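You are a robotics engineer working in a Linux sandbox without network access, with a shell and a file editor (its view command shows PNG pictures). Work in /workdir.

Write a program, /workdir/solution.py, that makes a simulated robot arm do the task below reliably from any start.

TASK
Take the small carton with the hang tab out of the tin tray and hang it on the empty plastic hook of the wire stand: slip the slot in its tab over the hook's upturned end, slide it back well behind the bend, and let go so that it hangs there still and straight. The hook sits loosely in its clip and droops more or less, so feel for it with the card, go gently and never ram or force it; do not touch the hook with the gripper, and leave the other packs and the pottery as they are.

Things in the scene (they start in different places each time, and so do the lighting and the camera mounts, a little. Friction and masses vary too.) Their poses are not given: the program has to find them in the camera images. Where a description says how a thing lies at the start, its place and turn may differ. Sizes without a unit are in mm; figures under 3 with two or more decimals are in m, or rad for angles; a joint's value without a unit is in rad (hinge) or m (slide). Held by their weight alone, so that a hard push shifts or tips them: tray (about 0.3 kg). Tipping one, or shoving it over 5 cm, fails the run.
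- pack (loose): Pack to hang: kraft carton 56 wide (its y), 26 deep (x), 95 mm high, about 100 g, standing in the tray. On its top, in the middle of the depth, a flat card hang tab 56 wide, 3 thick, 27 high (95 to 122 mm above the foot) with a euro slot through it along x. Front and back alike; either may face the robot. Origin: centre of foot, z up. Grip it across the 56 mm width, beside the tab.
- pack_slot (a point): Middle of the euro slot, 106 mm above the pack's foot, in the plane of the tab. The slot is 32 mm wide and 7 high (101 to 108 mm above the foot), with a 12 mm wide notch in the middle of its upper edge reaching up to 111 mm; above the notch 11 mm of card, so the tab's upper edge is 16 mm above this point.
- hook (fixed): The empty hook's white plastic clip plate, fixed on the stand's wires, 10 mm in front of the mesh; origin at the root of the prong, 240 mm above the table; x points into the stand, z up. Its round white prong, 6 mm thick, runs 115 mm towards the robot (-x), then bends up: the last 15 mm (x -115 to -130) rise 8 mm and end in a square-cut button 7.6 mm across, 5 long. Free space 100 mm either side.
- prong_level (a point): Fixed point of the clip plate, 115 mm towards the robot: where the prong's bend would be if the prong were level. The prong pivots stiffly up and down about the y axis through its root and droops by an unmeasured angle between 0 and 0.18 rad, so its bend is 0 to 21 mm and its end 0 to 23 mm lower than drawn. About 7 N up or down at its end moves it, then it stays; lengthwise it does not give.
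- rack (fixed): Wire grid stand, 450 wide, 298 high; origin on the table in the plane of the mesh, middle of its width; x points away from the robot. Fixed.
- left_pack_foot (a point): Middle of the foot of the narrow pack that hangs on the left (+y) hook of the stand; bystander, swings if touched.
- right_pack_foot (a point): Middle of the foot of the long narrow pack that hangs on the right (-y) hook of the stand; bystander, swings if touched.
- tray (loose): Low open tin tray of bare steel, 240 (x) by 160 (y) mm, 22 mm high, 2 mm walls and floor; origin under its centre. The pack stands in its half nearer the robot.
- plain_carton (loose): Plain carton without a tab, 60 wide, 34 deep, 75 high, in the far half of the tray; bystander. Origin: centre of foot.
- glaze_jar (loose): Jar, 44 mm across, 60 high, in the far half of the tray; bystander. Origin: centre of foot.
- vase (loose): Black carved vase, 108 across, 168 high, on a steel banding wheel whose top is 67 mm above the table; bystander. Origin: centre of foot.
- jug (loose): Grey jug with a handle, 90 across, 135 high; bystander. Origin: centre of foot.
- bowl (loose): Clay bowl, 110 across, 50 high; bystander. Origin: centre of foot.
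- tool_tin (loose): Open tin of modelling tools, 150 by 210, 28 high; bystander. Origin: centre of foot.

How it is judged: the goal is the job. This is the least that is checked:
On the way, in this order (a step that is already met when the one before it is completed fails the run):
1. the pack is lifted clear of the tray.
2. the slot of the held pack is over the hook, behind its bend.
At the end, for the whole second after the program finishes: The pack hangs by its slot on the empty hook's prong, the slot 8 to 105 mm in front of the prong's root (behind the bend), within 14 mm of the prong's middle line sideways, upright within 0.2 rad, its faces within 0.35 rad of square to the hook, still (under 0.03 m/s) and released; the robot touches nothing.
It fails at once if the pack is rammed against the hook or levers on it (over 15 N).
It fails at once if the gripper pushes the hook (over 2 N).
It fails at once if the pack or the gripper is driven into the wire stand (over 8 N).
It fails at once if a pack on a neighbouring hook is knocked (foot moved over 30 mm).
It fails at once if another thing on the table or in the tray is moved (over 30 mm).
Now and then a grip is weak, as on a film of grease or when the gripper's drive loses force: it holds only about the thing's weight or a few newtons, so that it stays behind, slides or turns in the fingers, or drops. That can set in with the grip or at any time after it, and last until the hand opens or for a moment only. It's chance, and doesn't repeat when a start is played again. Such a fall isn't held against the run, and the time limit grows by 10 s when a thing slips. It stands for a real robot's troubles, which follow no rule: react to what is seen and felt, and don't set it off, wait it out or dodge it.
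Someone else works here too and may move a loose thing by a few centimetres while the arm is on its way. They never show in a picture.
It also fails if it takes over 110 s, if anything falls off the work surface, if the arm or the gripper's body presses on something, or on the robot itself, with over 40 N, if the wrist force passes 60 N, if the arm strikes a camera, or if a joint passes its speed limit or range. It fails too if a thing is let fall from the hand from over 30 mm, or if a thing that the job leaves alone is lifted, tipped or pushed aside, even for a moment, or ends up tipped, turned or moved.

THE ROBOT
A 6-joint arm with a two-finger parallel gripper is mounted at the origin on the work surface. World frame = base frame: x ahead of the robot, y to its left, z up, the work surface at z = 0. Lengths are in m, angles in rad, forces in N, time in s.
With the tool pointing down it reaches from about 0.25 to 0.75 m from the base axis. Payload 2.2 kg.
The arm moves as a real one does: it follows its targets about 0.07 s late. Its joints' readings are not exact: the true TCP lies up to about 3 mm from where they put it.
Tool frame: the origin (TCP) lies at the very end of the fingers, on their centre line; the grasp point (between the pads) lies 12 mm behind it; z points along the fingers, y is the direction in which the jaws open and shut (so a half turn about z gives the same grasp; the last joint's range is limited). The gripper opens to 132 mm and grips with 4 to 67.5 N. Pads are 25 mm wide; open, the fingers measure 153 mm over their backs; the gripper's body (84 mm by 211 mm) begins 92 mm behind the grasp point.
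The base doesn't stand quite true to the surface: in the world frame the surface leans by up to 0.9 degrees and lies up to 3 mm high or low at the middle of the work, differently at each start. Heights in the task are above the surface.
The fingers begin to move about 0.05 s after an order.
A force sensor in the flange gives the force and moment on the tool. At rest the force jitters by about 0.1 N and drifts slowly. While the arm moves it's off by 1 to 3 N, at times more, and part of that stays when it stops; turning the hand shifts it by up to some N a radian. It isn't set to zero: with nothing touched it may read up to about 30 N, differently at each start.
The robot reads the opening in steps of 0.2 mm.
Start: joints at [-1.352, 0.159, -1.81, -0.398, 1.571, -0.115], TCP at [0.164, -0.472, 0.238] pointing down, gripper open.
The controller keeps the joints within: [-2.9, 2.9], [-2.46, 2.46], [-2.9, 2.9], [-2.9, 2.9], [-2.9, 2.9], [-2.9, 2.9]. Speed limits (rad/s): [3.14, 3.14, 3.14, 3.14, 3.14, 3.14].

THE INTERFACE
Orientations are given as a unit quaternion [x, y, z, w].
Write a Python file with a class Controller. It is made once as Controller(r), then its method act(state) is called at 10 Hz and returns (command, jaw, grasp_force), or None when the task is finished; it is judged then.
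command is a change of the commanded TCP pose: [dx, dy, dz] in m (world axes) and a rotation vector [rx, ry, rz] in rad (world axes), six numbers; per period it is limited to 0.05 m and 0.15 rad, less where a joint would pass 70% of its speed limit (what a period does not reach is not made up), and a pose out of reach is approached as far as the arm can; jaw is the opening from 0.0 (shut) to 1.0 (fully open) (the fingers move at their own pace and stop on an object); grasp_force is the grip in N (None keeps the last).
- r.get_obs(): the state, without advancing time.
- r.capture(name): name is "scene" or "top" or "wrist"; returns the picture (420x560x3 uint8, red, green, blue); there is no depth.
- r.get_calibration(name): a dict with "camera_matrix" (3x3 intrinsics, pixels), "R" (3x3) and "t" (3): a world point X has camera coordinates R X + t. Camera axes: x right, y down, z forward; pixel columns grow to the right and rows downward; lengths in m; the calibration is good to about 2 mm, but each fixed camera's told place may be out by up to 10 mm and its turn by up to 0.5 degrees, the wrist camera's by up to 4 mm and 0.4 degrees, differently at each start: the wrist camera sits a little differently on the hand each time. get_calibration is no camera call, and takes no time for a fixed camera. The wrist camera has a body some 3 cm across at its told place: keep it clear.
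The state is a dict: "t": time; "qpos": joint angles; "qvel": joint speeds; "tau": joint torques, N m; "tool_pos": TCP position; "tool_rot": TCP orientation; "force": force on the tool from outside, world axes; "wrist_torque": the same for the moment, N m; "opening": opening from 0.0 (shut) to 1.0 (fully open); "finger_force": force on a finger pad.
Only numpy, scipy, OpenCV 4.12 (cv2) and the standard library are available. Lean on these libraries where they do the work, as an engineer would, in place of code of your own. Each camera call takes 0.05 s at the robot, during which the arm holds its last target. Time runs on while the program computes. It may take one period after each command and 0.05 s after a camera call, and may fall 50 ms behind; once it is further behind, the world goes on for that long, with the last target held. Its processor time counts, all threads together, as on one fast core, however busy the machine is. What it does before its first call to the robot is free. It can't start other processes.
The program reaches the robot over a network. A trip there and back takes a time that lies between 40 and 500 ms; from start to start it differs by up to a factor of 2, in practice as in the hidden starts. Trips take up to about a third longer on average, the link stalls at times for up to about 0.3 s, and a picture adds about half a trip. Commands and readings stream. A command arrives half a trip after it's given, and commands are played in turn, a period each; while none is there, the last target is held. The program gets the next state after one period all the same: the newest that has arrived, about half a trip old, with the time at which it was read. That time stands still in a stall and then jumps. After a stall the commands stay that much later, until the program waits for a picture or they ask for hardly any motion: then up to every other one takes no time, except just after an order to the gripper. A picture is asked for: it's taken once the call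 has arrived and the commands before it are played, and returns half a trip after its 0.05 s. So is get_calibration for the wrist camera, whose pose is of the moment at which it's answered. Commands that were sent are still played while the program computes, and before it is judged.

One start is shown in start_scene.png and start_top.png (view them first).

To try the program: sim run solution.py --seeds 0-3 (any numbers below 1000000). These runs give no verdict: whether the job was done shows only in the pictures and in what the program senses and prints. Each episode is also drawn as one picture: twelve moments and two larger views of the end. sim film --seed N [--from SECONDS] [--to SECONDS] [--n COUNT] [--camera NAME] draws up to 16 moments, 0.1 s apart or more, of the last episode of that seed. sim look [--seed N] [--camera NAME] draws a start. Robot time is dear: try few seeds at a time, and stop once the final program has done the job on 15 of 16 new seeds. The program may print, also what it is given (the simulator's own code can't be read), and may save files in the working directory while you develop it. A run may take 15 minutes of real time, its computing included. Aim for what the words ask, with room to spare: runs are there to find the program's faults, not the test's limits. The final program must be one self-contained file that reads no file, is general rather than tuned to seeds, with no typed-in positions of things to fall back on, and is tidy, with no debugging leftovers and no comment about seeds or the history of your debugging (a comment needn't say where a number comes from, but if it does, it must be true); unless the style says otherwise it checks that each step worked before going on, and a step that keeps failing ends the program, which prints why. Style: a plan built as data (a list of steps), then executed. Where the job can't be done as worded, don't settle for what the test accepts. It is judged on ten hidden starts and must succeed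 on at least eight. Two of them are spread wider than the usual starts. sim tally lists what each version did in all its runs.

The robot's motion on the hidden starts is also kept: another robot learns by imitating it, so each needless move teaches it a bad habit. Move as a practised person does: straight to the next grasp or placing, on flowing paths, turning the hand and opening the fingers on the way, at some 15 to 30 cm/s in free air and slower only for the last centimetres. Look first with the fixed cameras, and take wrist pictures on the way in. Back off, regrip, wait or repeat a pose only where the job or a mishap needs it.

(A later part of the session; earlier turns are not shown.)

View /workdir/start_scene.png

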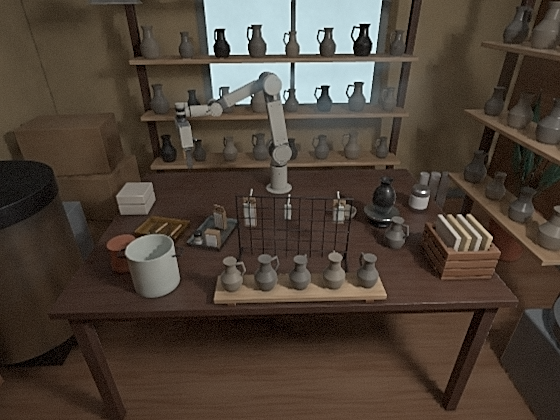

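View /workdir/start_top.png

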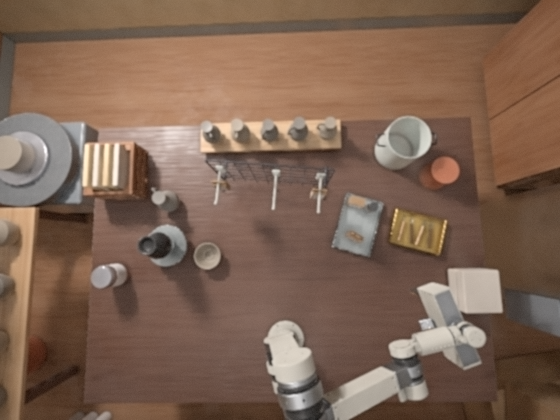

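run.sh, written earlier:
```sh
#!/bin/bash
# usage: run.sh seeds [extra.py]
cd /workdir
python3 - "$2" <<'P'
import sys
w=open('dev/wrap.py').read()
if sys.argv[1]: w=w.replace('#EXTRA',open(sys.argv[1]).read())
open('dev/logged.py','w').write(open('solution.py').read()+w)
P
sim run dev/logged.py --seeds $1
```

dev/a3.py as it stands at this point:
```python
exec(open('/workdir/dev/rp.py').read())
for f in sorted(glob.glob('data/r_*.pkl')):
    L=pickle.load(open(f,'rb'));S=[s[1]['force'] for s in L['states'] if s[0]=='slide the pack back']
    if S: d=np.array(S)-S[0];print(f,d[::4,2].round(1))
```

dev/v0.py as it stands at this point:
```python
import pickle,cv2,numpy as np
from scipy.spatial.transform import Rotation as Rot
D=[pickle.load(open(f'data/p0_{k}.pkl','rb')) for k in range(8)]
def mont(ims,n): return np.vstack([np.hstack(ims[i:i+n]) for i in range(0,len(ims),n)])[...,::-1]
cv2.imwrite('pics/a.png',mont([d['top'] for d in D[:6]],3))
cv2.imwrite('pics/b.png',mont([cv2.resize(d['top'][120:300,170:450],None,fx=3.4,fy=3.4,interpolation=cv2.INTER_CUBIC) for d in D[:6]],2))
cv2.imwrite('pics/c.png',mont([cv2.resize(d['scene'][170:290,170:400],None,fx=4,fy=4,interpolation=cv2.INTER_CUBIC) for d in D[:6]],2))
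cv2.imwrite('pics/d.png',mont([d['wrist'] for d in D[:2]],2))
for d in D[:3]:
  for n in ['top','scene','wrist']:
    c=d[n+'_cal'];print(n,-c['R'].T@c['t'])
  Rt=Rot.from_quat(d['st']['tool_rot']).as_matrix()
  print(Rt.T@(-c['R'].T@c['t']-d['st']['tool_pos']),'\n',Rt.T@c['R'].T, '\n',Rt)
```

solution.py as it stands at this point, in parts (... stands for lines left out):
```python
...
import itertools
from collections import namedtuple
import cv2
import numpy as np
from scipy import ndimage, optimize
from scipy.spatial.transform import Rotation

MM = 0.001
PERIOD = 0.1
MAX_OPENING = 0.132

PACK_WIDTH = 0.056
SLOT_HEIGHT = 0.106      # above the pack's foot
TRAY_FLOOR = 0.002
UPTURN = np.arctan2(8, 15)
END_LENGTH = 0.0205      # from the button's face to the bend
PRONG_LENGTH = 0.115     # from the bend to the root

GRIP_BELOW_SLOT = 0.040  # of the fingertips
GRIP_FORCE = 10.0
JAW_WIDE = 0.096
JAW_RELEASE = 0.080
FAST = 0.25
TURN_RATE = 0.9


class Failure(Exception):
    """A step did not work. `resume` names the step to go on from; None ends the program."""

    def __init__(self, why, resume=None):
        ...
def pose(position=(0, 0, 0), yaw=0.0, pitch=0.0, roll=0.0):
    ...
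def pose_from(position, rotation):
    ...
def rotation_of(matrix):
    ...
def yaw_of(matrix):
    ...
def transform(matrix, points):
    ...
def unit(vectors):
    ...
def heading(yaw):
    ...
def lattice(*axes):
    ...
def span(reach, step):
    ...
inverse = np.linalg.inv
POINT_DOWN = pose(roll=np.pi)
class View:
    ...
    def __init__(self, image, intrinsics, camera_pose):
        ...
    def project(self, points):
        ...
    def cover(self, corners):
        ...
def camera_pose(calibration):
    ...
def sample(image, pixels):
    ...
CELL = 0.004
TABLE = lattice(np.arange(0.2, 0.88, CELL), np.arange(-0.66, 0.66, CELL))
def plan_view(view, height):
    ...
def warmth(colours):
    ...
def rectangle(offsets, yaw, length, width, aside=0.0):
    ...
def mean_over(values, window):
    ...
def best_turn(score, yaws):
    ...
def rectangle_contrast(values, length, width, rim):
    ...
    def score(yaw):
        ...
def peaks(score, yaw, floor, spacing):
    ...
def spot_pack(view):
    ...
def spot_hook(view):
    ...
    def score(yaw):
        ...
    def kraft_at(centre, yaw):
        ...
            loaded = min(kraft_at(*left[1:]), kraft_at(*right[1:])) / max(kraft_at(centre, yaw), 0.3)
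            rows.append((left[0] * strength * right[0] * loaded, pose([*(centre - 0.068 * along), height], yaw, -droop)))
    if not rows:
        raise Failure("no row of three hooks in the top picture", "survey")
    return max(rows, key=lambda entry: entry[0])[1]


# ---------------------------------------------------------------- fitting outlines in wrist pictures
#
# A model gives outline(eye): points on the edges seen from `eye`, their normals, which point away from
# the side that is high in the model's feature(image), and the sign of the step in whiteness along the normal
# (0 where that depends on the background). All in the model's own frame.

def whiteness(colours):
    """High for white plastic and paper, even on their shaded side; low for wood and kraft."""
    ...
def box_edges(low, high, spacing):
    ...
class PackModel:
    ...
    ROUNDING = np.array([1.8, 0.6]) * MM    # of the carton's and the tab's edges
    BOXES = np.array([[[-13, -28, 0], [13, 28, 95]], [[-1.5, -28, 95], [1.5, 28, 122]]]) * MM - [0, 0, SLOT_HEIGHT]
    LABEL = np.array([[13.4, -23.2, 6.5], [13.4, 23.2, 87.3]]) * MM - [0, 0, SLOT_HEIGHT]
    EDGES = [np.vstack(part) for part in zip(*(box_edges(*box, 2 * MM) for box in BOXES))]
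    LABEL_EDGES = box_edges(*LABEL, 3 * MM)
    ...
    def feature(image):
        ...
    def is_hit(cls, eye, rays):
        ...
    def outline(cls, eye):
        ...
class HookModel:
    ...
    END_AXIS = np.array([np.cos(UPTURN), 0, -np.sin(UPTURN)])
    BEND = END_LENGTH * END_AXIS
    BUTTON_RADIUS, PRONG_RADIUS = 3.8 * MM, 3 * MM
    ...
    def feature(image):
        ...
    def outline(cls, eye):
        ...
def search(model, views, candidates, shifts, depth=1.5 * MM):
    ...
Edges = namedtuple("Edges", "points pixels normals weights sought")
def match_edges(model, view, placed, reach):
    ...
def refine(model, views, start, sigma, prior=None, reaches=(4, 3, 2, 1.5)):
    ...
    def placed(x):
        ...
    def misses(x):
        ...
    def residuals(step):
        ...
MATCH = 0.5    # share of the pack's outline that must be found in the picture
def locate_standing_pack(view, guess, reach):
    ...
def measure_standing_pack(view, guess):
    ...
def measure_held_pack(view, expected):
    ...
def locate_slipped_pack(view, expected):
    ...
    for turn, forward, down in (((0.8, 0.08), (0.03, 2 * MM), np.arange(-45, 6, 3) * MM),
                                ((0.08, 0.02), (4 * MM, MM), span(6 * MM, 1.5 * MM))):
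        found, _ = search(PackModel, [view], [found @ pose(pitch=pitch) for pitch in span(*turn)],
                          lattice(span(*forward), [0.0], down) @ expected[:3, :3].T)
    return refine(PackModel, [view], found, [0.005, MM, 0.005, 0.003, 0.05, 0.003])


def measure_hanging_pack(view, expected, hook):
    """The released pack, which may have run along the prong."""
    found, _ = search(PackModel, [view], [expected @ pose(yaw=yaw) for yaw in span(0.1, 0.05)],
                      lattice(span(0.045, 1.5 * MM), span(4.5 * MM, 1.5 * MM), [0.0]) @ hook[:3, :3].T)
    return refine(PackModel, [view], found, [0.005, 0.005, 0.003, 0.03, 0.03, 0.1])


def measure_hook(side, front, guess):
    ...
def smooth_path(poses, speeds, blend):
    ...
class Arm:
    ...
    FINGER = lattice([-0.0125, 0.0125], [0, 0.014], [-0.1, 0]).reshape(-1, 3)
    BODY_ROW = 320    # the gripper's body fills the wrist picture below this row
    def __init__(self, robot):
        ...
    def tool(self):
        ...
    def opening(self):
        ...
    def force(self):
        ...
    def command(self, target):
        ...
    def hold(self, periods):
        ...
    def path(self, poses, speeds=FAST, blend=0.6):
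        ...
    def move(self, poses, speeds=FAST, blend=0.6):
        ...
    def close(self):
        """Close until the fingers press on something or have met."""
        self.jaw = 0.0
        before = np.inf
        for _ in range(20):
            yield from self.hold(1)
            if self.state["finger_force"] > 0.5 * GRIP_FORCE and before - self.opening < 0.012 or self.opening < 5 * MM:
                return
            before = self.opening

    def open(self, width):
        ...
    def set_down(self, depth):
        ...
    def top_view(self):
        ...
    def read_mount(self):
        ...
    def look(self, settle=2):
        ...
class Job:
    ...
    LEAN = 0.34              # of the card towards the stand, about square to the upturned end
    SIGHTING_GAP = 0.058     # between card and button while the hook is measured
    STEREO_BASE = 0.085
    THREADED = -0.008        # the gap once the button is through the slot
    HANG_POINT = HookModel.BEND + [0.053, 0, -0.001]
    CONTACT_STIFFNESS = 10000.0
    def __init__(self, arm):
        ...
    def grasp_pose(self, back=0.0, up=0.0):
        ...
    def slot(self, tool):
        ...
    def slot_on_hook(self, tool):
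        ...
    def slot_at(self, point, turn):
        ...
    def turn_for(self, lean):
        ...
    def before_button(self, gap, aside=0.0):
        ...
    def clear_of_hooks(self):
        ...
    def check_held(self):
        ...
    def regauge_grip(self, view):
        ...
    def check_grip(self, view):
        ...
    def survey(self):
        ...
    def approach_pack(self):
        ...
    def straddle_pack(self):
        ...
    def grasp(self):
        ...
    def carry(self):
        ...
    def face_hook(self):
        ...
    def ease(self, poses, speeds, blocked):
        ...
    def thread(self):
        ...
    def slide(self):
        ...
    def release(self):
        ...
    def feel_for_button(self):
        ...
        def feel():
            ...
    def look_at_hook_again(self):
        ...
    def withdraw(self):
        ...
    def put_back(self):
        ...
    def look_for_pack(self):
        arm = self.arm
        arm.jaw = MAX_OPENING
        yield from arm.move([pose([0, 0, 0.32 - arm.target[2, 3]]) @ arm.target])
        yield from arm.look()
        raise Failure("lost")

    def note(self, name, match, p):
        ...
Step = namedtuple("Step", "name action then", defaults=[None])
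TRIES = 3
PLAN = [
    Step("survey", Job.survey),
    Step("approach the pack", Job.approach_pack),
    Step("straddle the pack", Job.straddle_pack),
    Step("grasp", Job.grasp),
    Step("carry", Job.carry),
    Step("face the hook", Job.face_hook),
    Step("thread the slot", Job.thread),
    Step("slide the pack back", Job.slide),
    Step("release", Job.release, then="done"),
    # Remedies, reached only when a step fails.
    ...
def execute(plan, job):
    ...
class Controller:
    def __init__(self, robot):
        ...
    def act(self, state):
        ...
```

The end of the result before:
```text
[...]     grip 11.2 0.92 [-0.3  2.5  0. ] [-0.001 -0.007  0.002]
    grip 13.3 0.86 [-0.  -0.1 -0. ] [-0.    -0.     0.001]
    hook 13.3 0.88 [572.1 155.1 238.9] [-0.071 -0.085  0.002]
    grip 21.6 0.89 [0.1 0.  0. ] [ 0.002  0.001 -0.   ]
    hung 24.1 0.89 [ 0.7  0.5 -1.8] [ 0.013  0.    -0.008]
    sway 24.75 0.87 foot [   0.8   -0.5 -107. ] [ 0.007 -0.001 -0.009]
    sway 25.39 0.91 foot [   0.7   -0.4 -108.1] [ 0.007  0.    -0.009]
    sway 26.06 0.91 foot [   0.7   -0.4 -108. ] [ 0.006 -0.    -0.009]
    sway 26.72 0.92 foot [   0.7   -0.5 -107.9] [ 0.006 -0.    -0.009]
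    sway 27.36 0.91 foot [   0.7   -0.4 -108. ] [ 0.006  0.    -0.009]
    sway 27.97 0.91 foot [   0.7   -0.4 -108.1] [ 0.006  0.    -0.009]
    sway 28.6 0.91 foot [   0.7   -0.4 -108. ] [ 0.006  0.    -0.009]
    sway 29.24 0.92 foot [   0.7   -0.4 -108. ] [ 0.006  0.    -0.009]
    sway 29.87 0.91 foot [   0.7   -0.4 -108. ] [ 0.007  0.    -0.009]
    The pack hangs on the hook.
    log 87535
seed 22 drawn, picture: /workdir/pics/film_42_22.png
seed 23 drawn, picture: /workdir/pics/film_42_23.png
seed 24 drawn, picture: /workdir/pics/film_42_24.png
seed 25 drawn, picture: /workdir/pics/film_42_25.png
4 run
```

```bash
cd /workdir && cat > dev/a3.py <<'E'
exec(open('/workdir/dev/rp.py').read())
L=load('92274')
f0=L['states'][0][1]['force']
for s in L['states']:
    st=s[1]
    if 6<st['t']<19.5: print(s[0][:6],'%.2f'%st['t'],np.array(st['tool_pos'])*1e3,st['force']-f0,np.array(st['wrist_torque']).round(3)*100,'%.1f %.1f'%(st['finger_force'],st['opening']*132))
E
python3 dev/a3.py; sim film --seed 23 --from 7 --to 18 --n 16 --camera wrist
```

```text
grasp 6.42 [ 510.21 -362.2    75.7 ] [-5.21  5.08  0.52] [-5.2 -7.7 58.4] 0.0 96.0
grasp 6.51 [ 510.19 -362.19   75.69] [-5.19  5.24  0.41] [-6.6 -7.8 56.4] 0.0 96.0
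grasp 6.62 [ 510.26 -362.09   75.69] [-5.3   4.67  0.32] [-6.7 -7.1 56. ] 0.0 96.0
grasp 6.70 [ 510.48 -361.76   75.68] [-5.04  4.98  0.62] [-6.2 -7.9 57.6] 0.0 96.0
grasp 6.81 [ 510.54 -361.66   75.68] [-5.45  4.7   0.35] [-7.2 -7.1 57.6] 0.0 86.4
grasp 6.92 [ 510.59 -361.59   75.68] [-3.87  7.16  0.59] [ 29.4 -28.4  58.2] 0.2 56.3
carry 7.03 [ 510.52 -361.71   75.69] [-5.28  4.63  0.29] [-4.9 -8.1 55.3] 10.0 55.7
carry 7.06 [ 510.53 -361.71   75.69] [-5.37  4.98  0.16] [-5.2 -5.8 55.9] 10.0 55.7
carry 7.06 [ 510.53 -361.71   75.69] [-5.37  4.98  0.16] [-5.2 -5.8 55.9] 10.0 55.7
carry 7.30 [ 510.52 -361.71   75.69] [-5.37  4.75  0.18] [-8.4 -6.9 56.6] 10.0 55.7
carry 7.42 [ 510.53 -361.71   75.69] [-5.27  4.76  0.26] [-7.1 -5.9 56.6] 10.0 55.7
carry 7.52 [ 510.53 -361.71   75.7 ] [-5.3   4.64  0.39] [-6.  -6.4 56. ] 10.0 55.7
carry 7.62 [ 510.52 -361.71   75.68] [-5.34  4.86  0.25] [-6.5 -8.3 56.9] 10.0 55.7
carry 7.70 [ 510.52 -361.71   75.69] [-5.21  4.8   0.25] [-6.7 -6.3 56.8] 10.0 55.7
carry 7.79 [ 509.15 -360.53   76.09] [-4.71  4.85 -1.86] [ -9.5 -11.7  58.8] 10.0 55.7
carry 7.92 [ 507.52 -359.14   86.78] [-6.23  4.81 -2.38] [-8.8 -8.5 59.5] 10.0 55.7
carry 8.02 [ 508.68 -360.14  103.68] [-5.15  4.99 -1.67] [-10.5  -8.3  57. ] 10.0 55.7
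carry 8.12 [ 508.93 -360.34  121.28] [-4.98  4.93 -1.01] [-9.1 -7.5 58.5] 10.0 55.7
carry 8.22 [ 508.63 -359.58  138.33] [-5.02  5.3  -1.46] [-18.5  -5.8  58.1] 10.0 55.7
carry 8.31 [ 508.04 -354.88  151.81] [-5.91  4.76 -0.3 ] [-21.5  -8.6  59.2] 10.0 55.7
carry 8.40 [ 507.11 -344.49  162.46] [-5.67  4.32 -1.15] [-13.1  -4.7  56.7] 10.0 55.7
carry 8.53 [ 506.86 -322.56  174.74] [-4.3   3.95 -0.36] [-15.6 -13.2  57.9] 10.0 55.7
carry 8.62 [ 504.08 -298.88  179.39] [-5.15  4.97 -1.12] [ -7.3 -15.9  57.7] 10.0 55.7
carry 8.72 [ 501.58 -276.76  183.47] [-4.82  4.08 -1.46] [ -8.9 -17.9  58.2] 10.0 55.7
carry 8.82 [ 499.   -252.9   188.23] [-6.62  4.66 -1.63] [ -7.9 -22.   59.5] 10.0 55.7
carry 8.93 [ 496.16 -227.13  193.38] [-5.32  4.66 -0.5 ] [ -8.1 -25.1  57.7] 10.0 55.7
carry 9.03 [ 493.46 -203.34  198.06] [-4.32  4.57 -1.27] [ -9.3 -31.8  56.8] 10.0 55.7
carry 9.12 [ 489.85 -181.03  201.12] [-4.93  4.75 -1.  ] [ -9.7 -33.6  59.1] 10.0 55.7
carry 9.22 [ 485.06 -156.44  203.64] [-6.22  5.08 -0.27] [ -4.7 -37.2  56.4] 10.0 55.7
carry 9.32 [ 482.14 -130.84  208.73] [-6.66  3.73 -0.87] [ -6.3 -39.6  58.8] 10.0 55.7
carry 9.43 [ 479.62 -107.43  213.62] [-5.82  3.59 -1.36] [ -6.1 -44.5  60.3] 10.0 55.7
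carry 9.49 [477.96 -92.14 216.62] [-7.26  4.64 -1.7 ] [ -3.2 -46.8  58.3] 10.0 55.7
carry 9.62 [476.14 -60.57 221.09] [-6.45  5.01 -1.73] [ -4.5 -48.5  59.6] 10.0 55.7
carry 9.69 [476.06 -44.63 222.45] [-7.12  5.5  -2.33] [ -5.3 -51.5  59.3] 10.0 55.7
carry 9.81 [477.   -16.57 224.04] [-5.88  4.56 -2.08] [ -4.2 -52.4  59.4] 10.0 55.7
carry 9.91 [478.54   7.36 224.93] [-7.96  6.01  0.37] [  0.4 -51.   56.3] 10.0 55.7
carry 10.03 [480.14  32.63 224.  ] [-6.31  5.71 -0.92] [  7.3 -50.8  55.1] 10.0 55.7
put th 10.12 [481.2   48.5  222.97] [-6.7   6.46 -1.18] [ 10.  -51.   56.3] 10.0 55.7
put th 11.03 [482.8   59.67 220.49] [-6.65  4.81 -1.21] [ -5.3 -51.7  59.6] 10.0 55.7
put th 11.12 [482.8   59.68 220.49] [-6.79  4.73 -0.94] [ -2.1 -51.5  58.2] 10.0 55.7
put th 11.23 [482.8   59.68 220.5 ] [-6.87  4.9  -1.01] [ -2.7 -50.6  58.1] 10.0 55.7
put th 11.32 [482.81  59.68 220.5 ] [-7.05  4.81 -0.97] [ -4.  -53.8  57.7] 10.0 55.7
put th 11.43 [482.79  59.69 220.5 ] [-6.6   4.91 -1.06] [ -2.6 -51.3  60.3] 10.0 55.7
put th 11.53 [482.71  59.68 220.63] [-6.5   4.79 -0.69] [ -4.2 -49.9  58.1] 10.0 55.7
put th 11.63 [482.83  55.71 221.23] [-6.89  6.14 -1.13] [  6.1 -52.3  56.3] 10.0 55.7
put th 11.73 [483.76  42.34 222.95] [-6.82  6.35 -0.85] [  2.7 -51.2  58. ] 10.0 55.7
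put th 11.83 [485.3   22.07 226.32] [-5.95  5.73 -0.66] [ -1.1 -53.1  59.6] 10.0 55.7
put th 11.93 [486.94   0.62 230.89] [-6.73  5.87 -1.47] [ -2.7 -54.8  59.7] 10.0 55.7
put th 12.02 [488.79 -21.6  236.24] [-7.24  6.53 -0.71] [ -3.7 -53.5  57.9] 10.0 55.7
put th 12.12 [491.   -47.76 241.72] [-7.3   5.74 -0.46] [ -6.7 -48.5  59.2] 10.0 55.7
put th 12.22 [491.1  -71.3  241.64] [-7.48  5.26  0.38] [ -4.9 -45.1  59.4] 10.0 55.7
put th 12.32 [493.8  -95.32 238.54] [-6.04  4.43 -0.42] [ -4.9 -49.3  59.1] 10.0 55.7
put th 12.43 [ 497.21 -119.64  234.52] [-6.05  4.05  0.19] [ -5.4 -48.1  58. ] 10.0 55.7
put th 12.52 [ 499.39 -141.71  229.51] [-5.46  4.95  0.88] [ -4.7 -49.   59.7] 10.0 55.7
put th 12.63 [ 500.28 -169.09  221.  ] [-6.39  4.56 -0.33] [ -7.8 -45.5  60. ] 10.0 55.7
put th 12.73 [ 500.29 -192.07  212.88] [-5.44  4.1  -1.43] [-15.7 -46.7  63.4] 10.0 55.7
put th 12.83 [ 502.12 -213.98  207.26] [-6.19  5.22 -0.68] [ -4.7 -44.4  57.3] 10.0 55.7
put th 12.93 [ 504.33 -237.71  201.61] [-6.17  5.15  0.  ] [-10.1 -40.9  58.7] 10.0 55.7
put th 13.03 [ 506.25 -261.58  195.56] [-6.88  6.33 -1.22] [-10.7 -41.8  58.4] 10.0 55.7
put th 13.13 [ 508.13 -285.54  189.56] [-6.32  5.21 -0.56] [ -8.3 -38.9  59.5] 10.0 55.7
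put th 13.22 [ 509.62 -305.49  184.57] [-7.    4.45 -0.34] [ -9.  -37.4  58. ] 10.0 55.7
put th 13.32 [ 511.38 -330.04  177.71] [-6.02  5.28  0.54] [-14.9 -35.7  60.4] 10.0 55.7
put th 13.42 [ 512.81 -346.62  170.8 ] [-5.48  5.22 -0.57] [-16.7 -34.1  59.6] 10.0 55.7
put th 13.53 [ 514.25 -358.78  160.36] [-5.51  3.97 -1.99] [-15.2 -33.5  60.1] 10.0 55.7
put th 13.62 [ 516.88 -364.39  151.63] [-4.96  3.74 -1.35] [-18.3 -38.2  59.3] 10.0 55.7
put th 13.72 [ 517.04 -364.74  139.98] [-4.86  4.7  -1.68] [ -8.5 -34.7  56.4] 10.0 55.7
put th 13.82 [ 516.7  -364.48  129.19] [-4.96  5.31 -0.74] [-10.9 -32.   59.5] 10.0 55.7
put th 13.93 [ 515.95 -363.91  117.12] [-5.76  4.7  -1.07] [ -8.7 -34.8  62.2] 10.0 55.7
put th 14.02 [ 515.48 -363.38  111.35] [-5.13  5.12 -0.73] [ -6.9 -33.3  57.6] 10.0 55.7
put th 14.13 [ 515.38 -363.3   108.27] [-5.63  5.39 -1.05] [ -9.1 -34.1  60.5] 10.0 55.7
put th 14.22 [ 515.52 -363.41  108.1 ] [-5.49  5.33 -0.81] [-10.9 -33.3  59.9] 10.0 55.7
put th 14.33 [ 515.46 -363.37  108.  ] [-5.63  5.14 -1.02] [-13.9 -33.5  59.6] 10.0 55.7
put th 14.43 [ 515.36 -363.28  107.88] [-5.55  5.26 -0.85] [-10.1 -33.9  59.1] 10.0 55.7
put th 14.53 [ 515.28 -363.22  107.78] [-5.64  5.39 -0.97] [-10.4 -33.5  61.2] 10.0 55.7
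put th 14.62 [ 515.21 -363.16  107.71] [-5.6   5.52 -0.74] [-10.1 -34.8  60.7] 10.0 55.7
put th 14.72 [ 515.32 -363.25  107.6 ] [-5.5   5.38 -0.82] [-11.8 -32.7  60.3] 10.0 55.7
put th 14.80 [ 515.4  -363.31  106.95] [-5.15  5.38 -1.04] [-13.5 -33.8  58.6] 10.0 55.7
put th 14.93 [ 515.16 -363.13  104.94] [-5.1   4.99 -0.61] [-11.2 -35.3  56.1] 10.0 55.7
put th 15.03 [ 515.15 -363.12  103.67] [-5.28  4.84 -1.14] [-12.2 -32.2  57.6] 10.0 55.7
put th 15.12 [ 515.17 -363.14  102.54] [-5.17  4.79 -0.87] [-12.  -33.4  56.6] 10.0 55.7
put th 15.23 [ 515.18 -363.14  101.31] [-5.06  5.25 -0.68] [-10.6 -33.9  57.2] 10.0 55.7
put th 15.32 [ 515.18 -363.14  100.35] [-5.24  5.39 -0.39] [ -9.5 -34.9  59.1] 10.0 55.7
put th 15.43 [ 515.17 -363.15   99.01] [-5.86  5.13  0.06] [ -8.5 -35.7  58.4] 10.0 55.7
put th 15.51 [ 515.17 -363.14   98.15] [-5.67  5.5  -0.32] [ -9.4 -33.3  59.2] 10.0 55.7
put th 15.63 [ 515.18 -363.14   96.71] [-5.85  5.4  -0.59] [-10.5 -32.8  59.8] 10.0 55.7
put th 15.72 [ 515.17 -363.15   95.75] [-5.95  5.47 -0.71] [ -8.5 -33.5  60.8] 10.0 55.7
put th 15.82 [ 515.18 -363.14   94.61] [-5.85  5.29 -0.67] [-11.  -33.5  60.2] 10.0 55.7
put th 15.93 [ 515.18 -363.15   93.35] [-5.93  5.15 -0.75] [ -9.9 -33.9  59.5] 10.0 55.7
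put th 16.02 [ 515.17 -363.14   92.37] [-5.17  5.14 -1.37] [-10.1 -32.9  56.7] 10.0 55.7
put th 16.12 [ 515.15 -363.01   91.62] [-5.13  5.05 -0.69] [-10.6 -34.9  57.5] 10.0 55.7
put th 16.23 [ 515.26 -363.1    91.63] [-5.01  5.36 -0.07] [ -9.5 -33.   57.4] 0.0 63.5
stradd 16.32 [ 515.27 -363.1    91.64] [-5.24  5.01 -0.01] [ -9.1 -29.2  57.9] 0.0 86.0
stradd 16.42 [ 515.28 -363.1    91.64] [-5.46  5.05  0.08] [ -8.7 -29.3  59.3] 0.0 94.6
stradd 16.51 [ 515.27 -363.1    91.65] [-5.23  5.12  0.15] [ -9.6 -31.   57.3] 0.0 95.8
stradd 16.63 [ 515.28 -363.1    91.65] [-5.23  5.07 -0.27] [ -9.8 -29.3  56.9] 0.0 96.0
stradd 16.72 [ 515.27 -363.1    91.64] [-5.19  5.1  -0.08] [ -9.1 -31.   59.4] 0.0 96.0
stradd 16.82 [ 515.27 -363.1    91.64] [-5.17  5.17 -0.03] [-10.  -29.2  59. ] 0.0 96.0
stradd 16.93 [ 515.34 -363.38   90.49] [-5.25  5.34  0.63] [-12.8 -30.2  59.3] 0.0 96.0
stradd 17.03 [ 514.51 -362.76   85.43] [-5.15  4.55 -0.11] [-11.5 -34.1  57.9] 0.0 96.0
stradd 17.12 [ 513.63 -362.21   81.57] [-5.02  4.61  0.78] [-10.5 -29.   58.6] 0.0 96.0
stradd 17.22 [ 511.47 -361.37   77.44] [-5.48  4.92 -0.43] [ -9.  -18.   57.5] 0.0 96.0
grasp 17.33 [ 508.33 -360.29   72.67] [-5.51  5.28 -0.18] [-6.3 -6.7 58. ] 0.0 96.0
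grasp 18.12 [ 509.47 -361.53   76.29] [-5.81  5.11 -0.14] [-6.2 -5.9 59.8] 0.0 96.0
grasp 18.22 [ 509.48 -361.53   76.34] [-5.63  4.79 -0.05] [-7.6 -7.7 60.2] 0.0 96.0
grasp 18.32 [ 509.48 -361.54   76.37] [-5.58  4.99  0.05] [-7.8 -7.4 59.3] 0.0 96.0
grasp 18.43 [ 509.49 -361.54   76.39] [-5.59  5.07 -0.24] [-8.6 -8.6 59.4] 0.0 96.0
grasp 18.52 [ 509.49 -361.55   76.4 ] [-5.65  5.05 -0.3 ] [-7.  -7.2 57.9] 0.0 82.6
grasp 18.62 [ 509.58 -361.43   76.4 ] [-4.71  5.53 -0.09] [ -1.1 -15.3  57.6] 0.0 56.3
carry 18.73 [ 509.58 -361.51   76.42] [-5.5   5.02 -0.59] [-11.5  -3.7  58.1] 10.0 55.7
carry 18.82 [ 509.57 -361.51   76.42] [-5.35  5.02 -0.61] [-7.5 -7.4 55.2] 10.0 55.7
carry 18.92 [ 509.58 -361.51   76.42] [-5.21  5.03 -0.56] [-9.9 -5.9 57.7] 10.0 55.7
carry 19.02 [ 509.58 -361.51   76.42] [-5.15  5.11 -0.64] [-9.2 -6.6 57.8] 10.0 55.7
carry 19.12 [ 509.58 -361.51   76.42] [-5.41  4.93 -0.68] [-9.8 -7.1 56.4] 10.0 55.7
carry 19.23 [ 509.58 -361.51   76.43] [-5.26  5.14 -0.53] [-6.8 -6.7 58.2] 10.0 55.7
carry 19.32 [ 509.73 -361.65   77.22] [-5.3   4.68 -1.36] [-8.5 -6.8 58.9] 10.0 55.7
carry 19.43 [ 508.99 -361.01   80.72] [-5.49  5.5  -1.77] [-7.8 -5.1 57.3] 10.0 55.7
picture: /workdir/pics/part_2_23.png
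```

```bash
cd /workdir && python3 - <<'E'
s=open('solution.py').read()
s=s.replace('''JAW_RELEASE = 0.080
''','''JAW_RELEASE = 0.080
JAW_GRIP = 0.042         # short of shut, so that fingers that lose the pack cannot pinch the hook
''')
s=s.replace('''        """Close until the fingers press on something or have met."""
        self.jaw = 0.0
''','''        """Close until the fingers press on something or have found nothing."""
        self.jaw = JAW_GRIP
''')
s=s.replace("or self.opening < 5 * MM:","or self.opening < JAW_GRIP + 2 * MM:")
s=s.replace('''        arm.jaw = MAX_OPENING
        yield from arm.move([pose([0, 0, 0.32 - arm.target[2, 3]]) @ arm.target])
        yield from arm.look()
''','''        above = pose([*arm.tool[:2, 3], 0.32], yaw_of(arm.target @ POINT_DOWN)) @ POINT_DOWN
        arm.jaw = JAW_WIDE
        yield from arm.move([above])
        yield from arm.look()
        self.arm.top_view()
''')
open('solution.py','w').write(s)
E
cat > dev/drop.py <<'E'
import os
def _inject(name,at,n,width):
    global PLAN
    done=[]
    def mk(st):
        def f(job):
            for i,c in enumerate(st.action(job)):
                if not done and i>=at: done.append(0);print('inject',name,at,job.arm.state['t'])
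                yield c
        return st._replace(action=f)
    PLAN=[mk(s) if s.name==name else s for s in PLAN]
    cmd=Arm.command
    def command(self,t):
        c=cmd(self,t)
        if done and done[0]<n: done[0]+=1;return c[0],width/MAX_OPENING,c[2]
        return c
    Arm.command=command
def _ticket():
    for i in range(1000):
        try: os.close(os.open(f'/workdir/dev/tick/{i}',os.O_CREAT|os.O_EXCL));return i
        except FileExistsError: pass
_cases=eval(open('/workdir/dev/cases.txt').read())
_inject(*_cases[_ticket()%len(_cases)])
E
cat > dev/inj.sh <<'E'
#!/bin/bash
cd /workdir; rm -rf dev/tick; mkdir dev/tick; echo "$2" > dev/cases.txt; dev/run.sh $1 dev/drop.py
E
chmod +x dev/inj.sh; dev/inj.sh 26-31 "[('carry',0,6,.06),('carry',8,4,.06),('carry',14,4,.06),('carry',21,4,.06),('face the hook',3,4,.06),('thread the slot',6,4,.06)]"
```

```text
seed 26: ran (15.37 s, 0.78 s of it while the program computed)
  peaks (forces smoothed over 0.04 s; joint_speed as a share of its limit): {'wrist_N': 2.65, 'joint_speed': 0.2}
  printed:
    hover 4.2 0.72 [ 471.4 -315.1  105. ] [-0.063  0.008 -0.002]
    low 6.7 0.85 [ 471.8 -314.5  108. ] [-0.068  0.015 -0.003]
    inject carry 21 9.6667
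    'carry': the pack has left the fingers; going on with 'look for the pack'.
    Stopped at 'look for the pack': lost.
    log 54981
seed 27: ran (12.97 s, 0.78 s of it while the program computed)
  peaks (forces smoothed over 0.04 s; joint_speed as a share of its limit): {'wrist_N': 2.16, 'joint_speed': 0.27}
  printed:
    hover 4.0 0.95 [ 495.1 -233.4  106.2] [-0.566 -0.     0.006]
    low 6.2 0.95 [ 493.8 -232.2  106.5] [-0.571  0.003  0.008]
    inject carry 14 8.2333
    'carry': the pack has left the fingers; going on with 'look for the pack'.
    Stopped at 'look for the pack': lost.
    log 12044
seed 28: ran (11.57 s, 0.78 s of it while the program computed)
  peaks (forces smoothed over 0.04 s; joint_speed as a share of its limit): {'wrist_N': 3.14, 'joint_speed': 0.2}
  printed:
    hover 3.9 0.83 [ 482.9 -340.8  107.3] [ 0.333 -0.012 -0.005]
    low 6.0 0.91 [ 481.4 -340.   107.1] [ 0.329 -0.016 -0.005]
    inject carry 0 6.675
    'carry': the pack has left the fingers; going on with 'look for the pack'.
    Stopped at 'look for the pack': lost.
    log 14804
seed 29: ran (12.57 s, 0.75 s of it while the program computed)
  peaks (forces smoothed over 0.04 s; joint_speed as a share of its limit): {'wrist_N': 2.84, 'joint_speed': 0.17}
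  printed:
    hover 3.9 0.88 [ 461.9 -394.   113.2] [ 0.097 -0.004 -0.014]
    low 6.1 0.91 [ 461.5 -393.4  115.1] [ 0.091 -0.    -0.014]
    inject carry 8 7.5917
    'carry': the pack has left the fingers; going on with 'look for the pack'.
    Stopped at 'look for the pack': lost.
    log 18404
seed 30: ran (16.17 s, 0.71 s of it while the program computed)
  peaks (forces smoothed over 0.04 s; joint_speed as a share of its limit): {'wrist_N': 1.99, 'joint_speed': 0.55}
  printed:
    hover 4.0 0.67 [ 406.5 -221.7  104.6] [-0.056 -0.002 -0.005]
    low 6.4 0.82 [ 405.7 -221.4  105.6] [-0.064 -0.003 -0.004]
    grip 10.0 0.87 [ 0.3 -0.2  0. ] [-0.002 -0.002  0.001]
    inject face the hook 3 10.325
    'face the hook': the pack has left the fingers; going on with 'look for the pack'.
    Stopped at 'look for the pack': lost.
    log 00388
seed 31: ran (18.22 s, 0.82 s of it while the program computed)
  peaks (forces smoothed over 0.04 s; joint_speed as a share of its limit): {'wrist_N': 3.62, 'joint_speed': 0.18}
  printed:
    hover 4.0 0.89 [ 503.5 -305.1  105.6] [-0.339 -0.008 -0.002]
    low 6.2 0.92 [ 503.1 -304.   106.9] [-0.343 -0.005  0.001]
    grip 10.7 0.74 [-0.  -3.9 -0. ] [-0.002 -0.    -0.   ]
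    grip 12.7 0.77 [ 0.  0. -0.] [-0.003 -0.002 -0.   ]
    hook 12.7 0.74 [547.4 212.  240.6] [-0.143 -0.079 -0.001]
    inject thread the slot 6 13.4
    'thread the slot': the pack has left the fingers; going on with 'look for the pack'.
    Stopped at 'look for the pack': lost.
    log 34282
seed 26 drawn, picture: /workdir/pics/film_48_26.png
seed 27 drawn, picture: /workdir/pics/film_48_27.png
seed 28 drawn, picture: /workdir/pics/film_48_28.png
seed 29 drawn, picture: /workdir/pics/film_48_29.png
seed 30 drawn, picture: /workdir/pics/film_48_30.png
seed 31 drawn, picture: /workdir/pics/film_48_31.png
6 run
```

```bash
cd /workdir && cat > dev/a4.py <<'E'
exec(open('/workdir/dev/rp.py').read())
ims=[];tops=[]
for k in ['14804','18404','12044','54981','00388','34282']:
    L=load(k);V=views(L);ims.append(draw(V[-1],[],None,1));tops.append(L['pics'][-1][2])
    print(k,[round(s[1]['finger_force'],1) for s in L['states'] if s[0]=='carry'][:6],V[-1].tool[:3,3])
cv2.imwrite('pics/a.png',np.vstack([np.hstack(ims[:3]),np.hstack(ims[3:]),np.hstack(tops[3:])])[...,::-1])
print(L['K'],L['mount'])
E
python3 dev/a4.py
```

View /workdir/pics/a.png

```text
14804 [10.0, 10.0, 10.0, 10.0, 10.0, 0.0] [ 0.48 -0.33  0.32]
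18404 [10.0, 10.0, 10.0, 10.0, 10.0, 10.0] [ 0.45 -0.25  0.32]
12044 [10.0, 10.0, 10.0, 10.0, 10.0, 10.0] [0.47 0.01 0.32]
54981 [10.0, 10.0, 10.0, 10.0, 10.0, 10.0] [0.44 0.05 0.32]
00388 [10.0, 10.0, 10.0, 10.0, 10.0, 10.0] [0.44 0.04 0.32]
34282 [10.0, 10.0, 10.0, 10.0, 10.0, 10.0] [0.53 0.22 0.32]
[[321.25   0.   280.23]
 [  0.   321.25 202.51]
 [  0.     0.     1.  ]] [[-0.   -0.97 -0.25  0.08]
 [ 1.    0.   -0.    0.  ]
 [ 0.   -0.25  0.97 -0.2 ]
 [ 0.    0.    0.    1.  ]]
```

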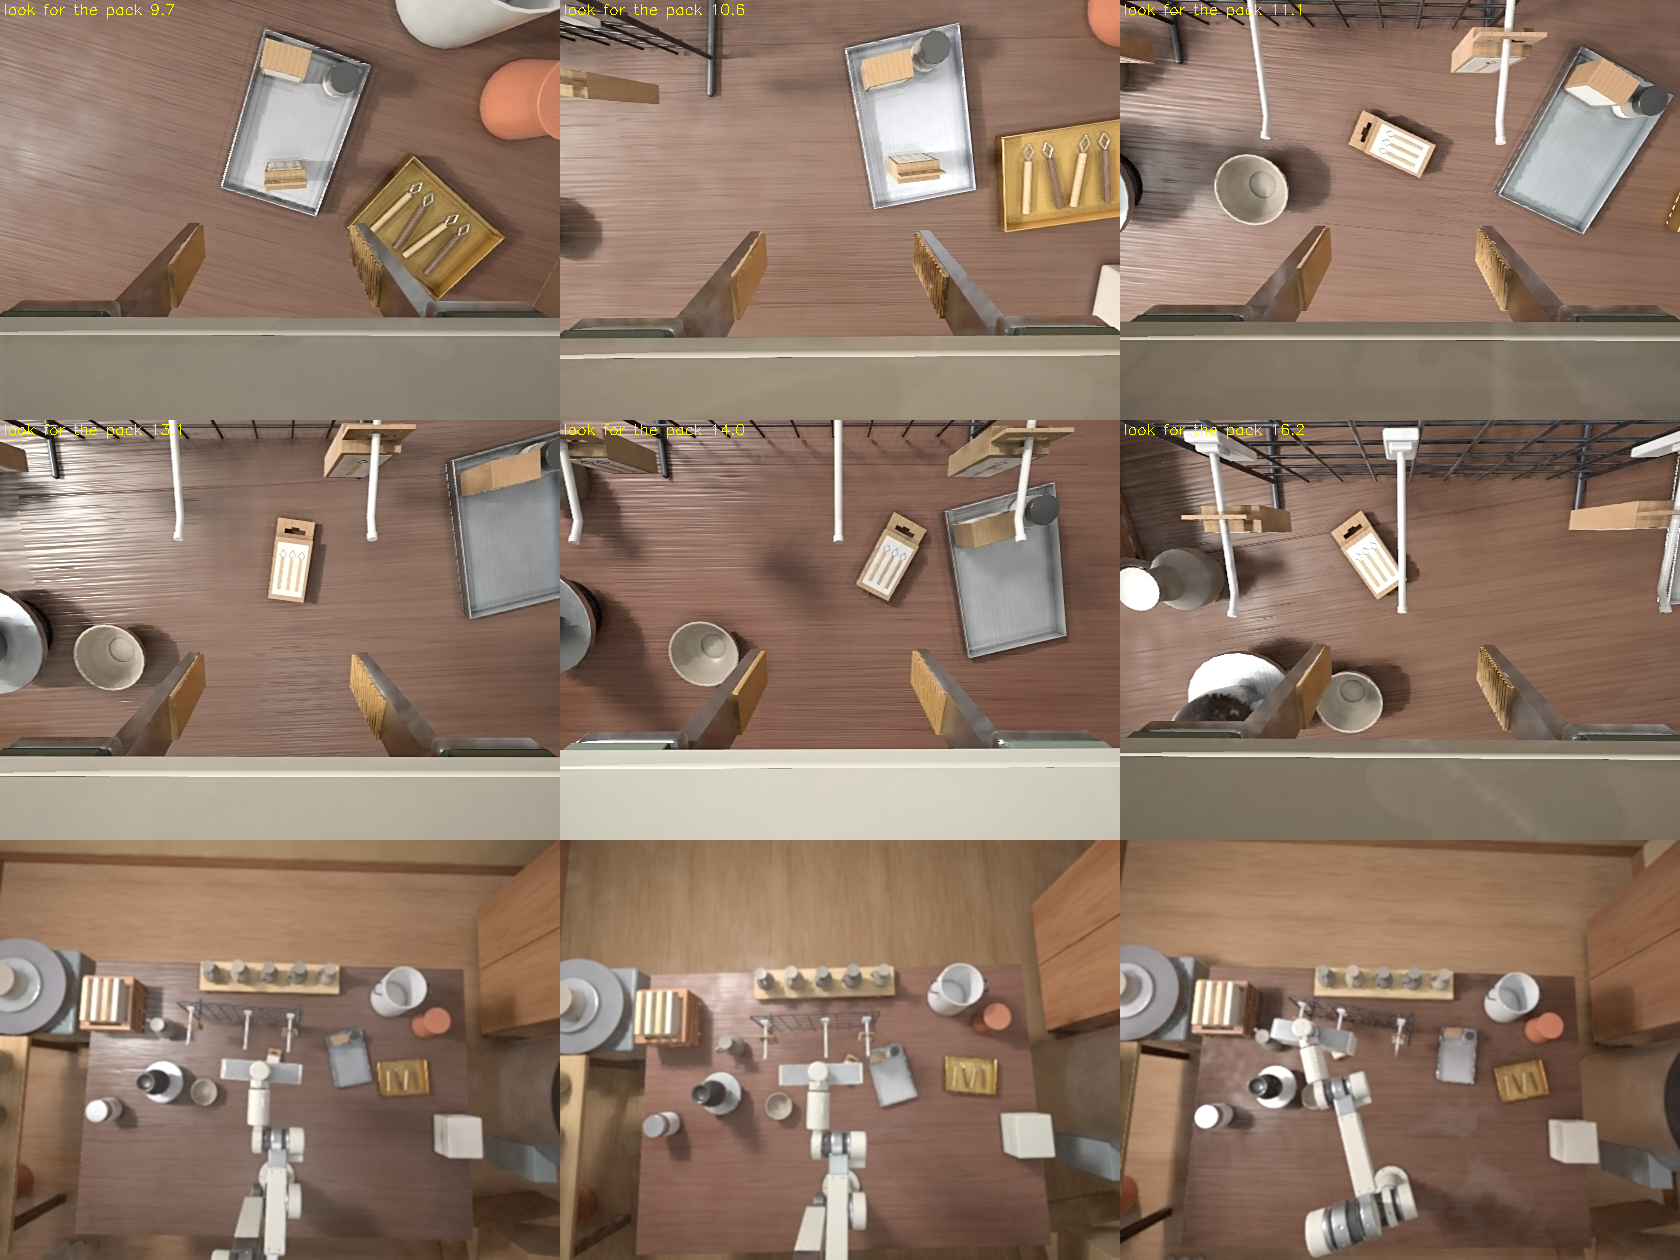

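```bash
cd /workdir && ls looks | head -3; ls dev; cat > dev/a5.py <<'E'
exec(open('/workdir/dev/rp.py').read())
ims=[]
for f in sorted(glob.glob('data/r_*.pkl'))[:16]:
    L=pickle.load(open(f,'rb'));c=L['cal_top'];v=View(L['pics'][0][2],c['camera_matrix'],camera_pose(c))
    col=cv2.blur(plan_view(v,0.03),(3,3))
    red=(col[...,0]-col[...,1])/(col[...,0]+col[...,1]+20)
    m=red<0.45*np.median(red)
    im=plan_view(v,.03).astype(np.uint8).copy()
    e=m&~ndimage.binary_erosion(m);im[e]=(0,255,0)
    h=spot_hook(v);i=((h[:2,3]-TABLE[0,0])/CELL).astype(int);cv2.circle(im,(int(i[1]),int(i[0])),3,(255,0,0),-1)
    ims.append(im[::-1,::-1])
cv2.imwrite('pics/a.png',cv2.resize(np.vstack([np.hstack(ims[i:i+4]) for i in range(0,16,4)])[...,::-1],None,fx=1.4,fy=1.4))
E
python3 dev/a5.py
```

View /workdir/pics/a.png

```text
top_10.png
top_11.png
top_12.png
a1.py
a2.py
a3.py
a4.py
cases.txt
drop.py
fk.py
gauge.py
head.py
inj.sh
joints.py
logged.py
off1.py
off10.py
off2.py
off3.py
off4.py
off5.py
off6.py
off7.py
off8.py
off9.py
probe0.py
probe1.py
probe2.py
rp.py
run.sh
sway.py
t_hook.py
t_hook2.py
t_pack.py
t_top.py
tick
topdet.py
v0.py
v_before_remedies.py
wrap.py
```

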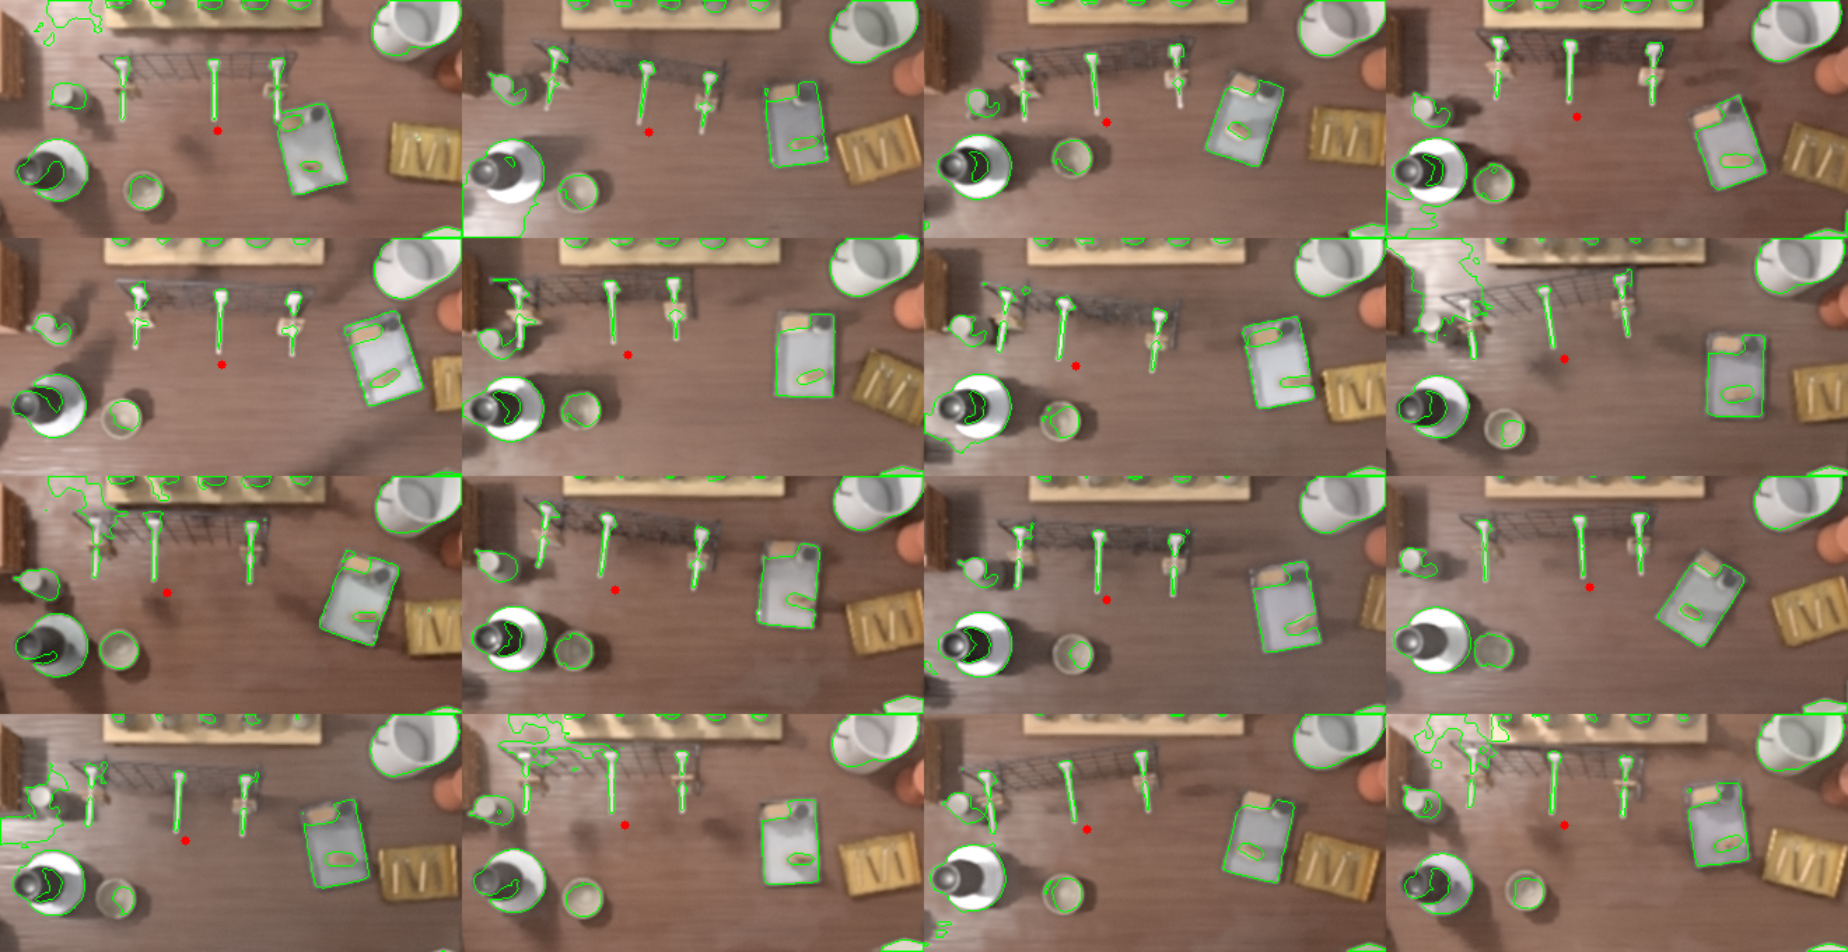

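```bash
cd /workdir && python3 - <<'E'
s=open('solution.py').read()
def rep(a,b,n=1):
    global s
    assert s.count(a)>=1,a
    s=s.replace(a,b)
rep('''# ---------------------------------------------------------------- fitting outlines in wrist pictures
''','''def map_clutter(view, pack):
    """Heights to keep above, over TABLE. Whatever is not wood is a thing; a broad one other than the tray is tall."""
    red, green, _ = cv2.split(cv2.blur(plan_view(view, 0.03), (3, 3)))
    redness = (red - green) / (red + green + 20)
    things = ndimage.binary_opening(ndimage.binary_fill_holes(redness < 0.55 * np.median(redness)), iterations=3)
    tall = (ndimage.distance_transform_edt(things) * CELL > 0.07) & (np.linalg.norm(TABLE - pack[:2, 3], axis=-1) > 0.2)
    return np.maximum(0.06 * ndimage.binary_dilation(things, iterations=2),
                      0.25 * (ndimage.distance_transform_edt(~tall) * CELL < 0.08)).astype(np.float32)


# ---------------------------------------------------------------- fitting outlines in wrist pictures
''')
rep('''def measure_hanging_pack(''','''def locate_lost_pack(view, around):
    """The pack standing or lying flat anywhere near a place on the table."""
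    fits = []
    for height, pitch, yaws in ((SLOT_HEIGHT, 0.0, span(1.5, 0.25)), (PACK_DEPTH / 2, np.pi / 2, span(3.0, 0.25))):
        found, _ = search(PackModel, [view], [pose([*around, height], yaw, pitch) for yaw in yaws],
                          lattice(span(0.19, 5 * MM), span(0.19, 5 * MM), [0.0]), 3 * MM)
        found, _ = search(PackModel, [view], [pose(found[:3, 3], yaw_of(found) + yaw, pitch) for yaw in span(0.2, 0.05)],
                          lattice(span(9 * MM, 1.5 * MM), span(9 * MM, 1.5 * MM), [0.0]))
        turn = [0.1, 0.008, 0.008] if pitch else [0.008, 0.008, 0.1]
        fits.append(refine(PackModel, [view], found, [0.004, 0.004, 0.004, *turn]))
    return max(fits, key=lambda fit: fit[1])


def measure_hanging_pack(''')
rep('''PACK_WIDTH = 0.056
''','''PACK_WIDTH = 0.056
PACK_DEPTH = 0.026
''')
open('solution.py','w').write(s)
E
cat > dev/a4.py <<'E'
exec(open('/workdir/dev/rp.py').read())
ims=[]
for k in ['14804','18404','12044','54981','00388','34282']:
    L=load(k);V=views(L);v=V[-1];t=time.process_time()
    p,m=locate_lost_pack(v,v.tool[:2,3]);sh(k+' %.1fs'%(time.process_time()-t),m,p)
    h=L['states'][-1][3];print('   foot, slot on hook',transform(inverse(pose(h[:3,3],yaw_of(h))),transform(p,[[0,0,-.106],[0,0,0]]))[:,:2].ravel()*1e3)
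    ims.append(draw(v,[(PackModel,p,(0,255,0))],None,1))
cv2.imwrite('pics/a.png',np.vstack([np.hstack(ims[:3]),np.hstack(ims[3:])])[...,::-1])
for f in sorted(glob.glob('data/r_*.pkl')):
    L=pickle.load(open(f,'rb'));H=[s[3] for s in L['states'] if s[3] is not None]
    if H and H[0] is not H[-1]: print((H[-1]-H[0])[:3,3]*1e3,end=' ')
E
OMP_NUM_THREADS=1 python3 dev/a4.py
```

View /workdir/pics/a.png

```text
  14804 1.4s 0.76 [ 483.9 -341.5  105.6] ['0.345', '-0.005', '0.000']
   foot, slot on hook [ -87.09 -521.86  -87.59 -522.05]
  18404 1.3s 0.82 [ 457.6 -352.1  109.7] ['0.122', '-0.007', '-0.001']
   foot, slot on hook [   6.83 -581.74    6.05 -581.8 ]
  12044 1.3s 0.97 [526.7  71.4  14.1] ['2.315', '1.565', '1.076']
   foot, slot on hook [ -53.32 -161.02   -8.5   -64.97]
  54981 1.3s 0.96 [536.8  21.6  12.1] ['-1.338', '1.569', '-1.152']
   foot, slot on hook [ -78.65  -94.65   26.4  -108.77]
  00388 1.3s 0.99 [531.1 -63.7  11.2] ['-2.095', '1.568', '-1.618']
   foot, slot on hook [-67.07 -51.06  27.12 -99.68]
  34282 1.4s 0.61 [605.6 221.3 106.3] ['-1.709', '-0.000', '0.000']
   foot, slot on hook [56.25 17.46 56.21 17.5 ]
[ 19.45 -11.33   4.82] [ 22.04 -13.31  -0.97] [11.76 -1.14 -1.41] [  8.53 -10.27  -0.79] [11.45  2.01  3.07] [ -5.4  -10.6    5.58] [ 1.98  9.62 -6.52] [-12.46  -9.48  -1.94] [ 2.27 -6.3  14.07] [-8.02 -9.76 -9.31] [11.97  3.56  3.67] [ 2.42  5.39 14.22] [ 7.58 -3.98 -3.26]
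```

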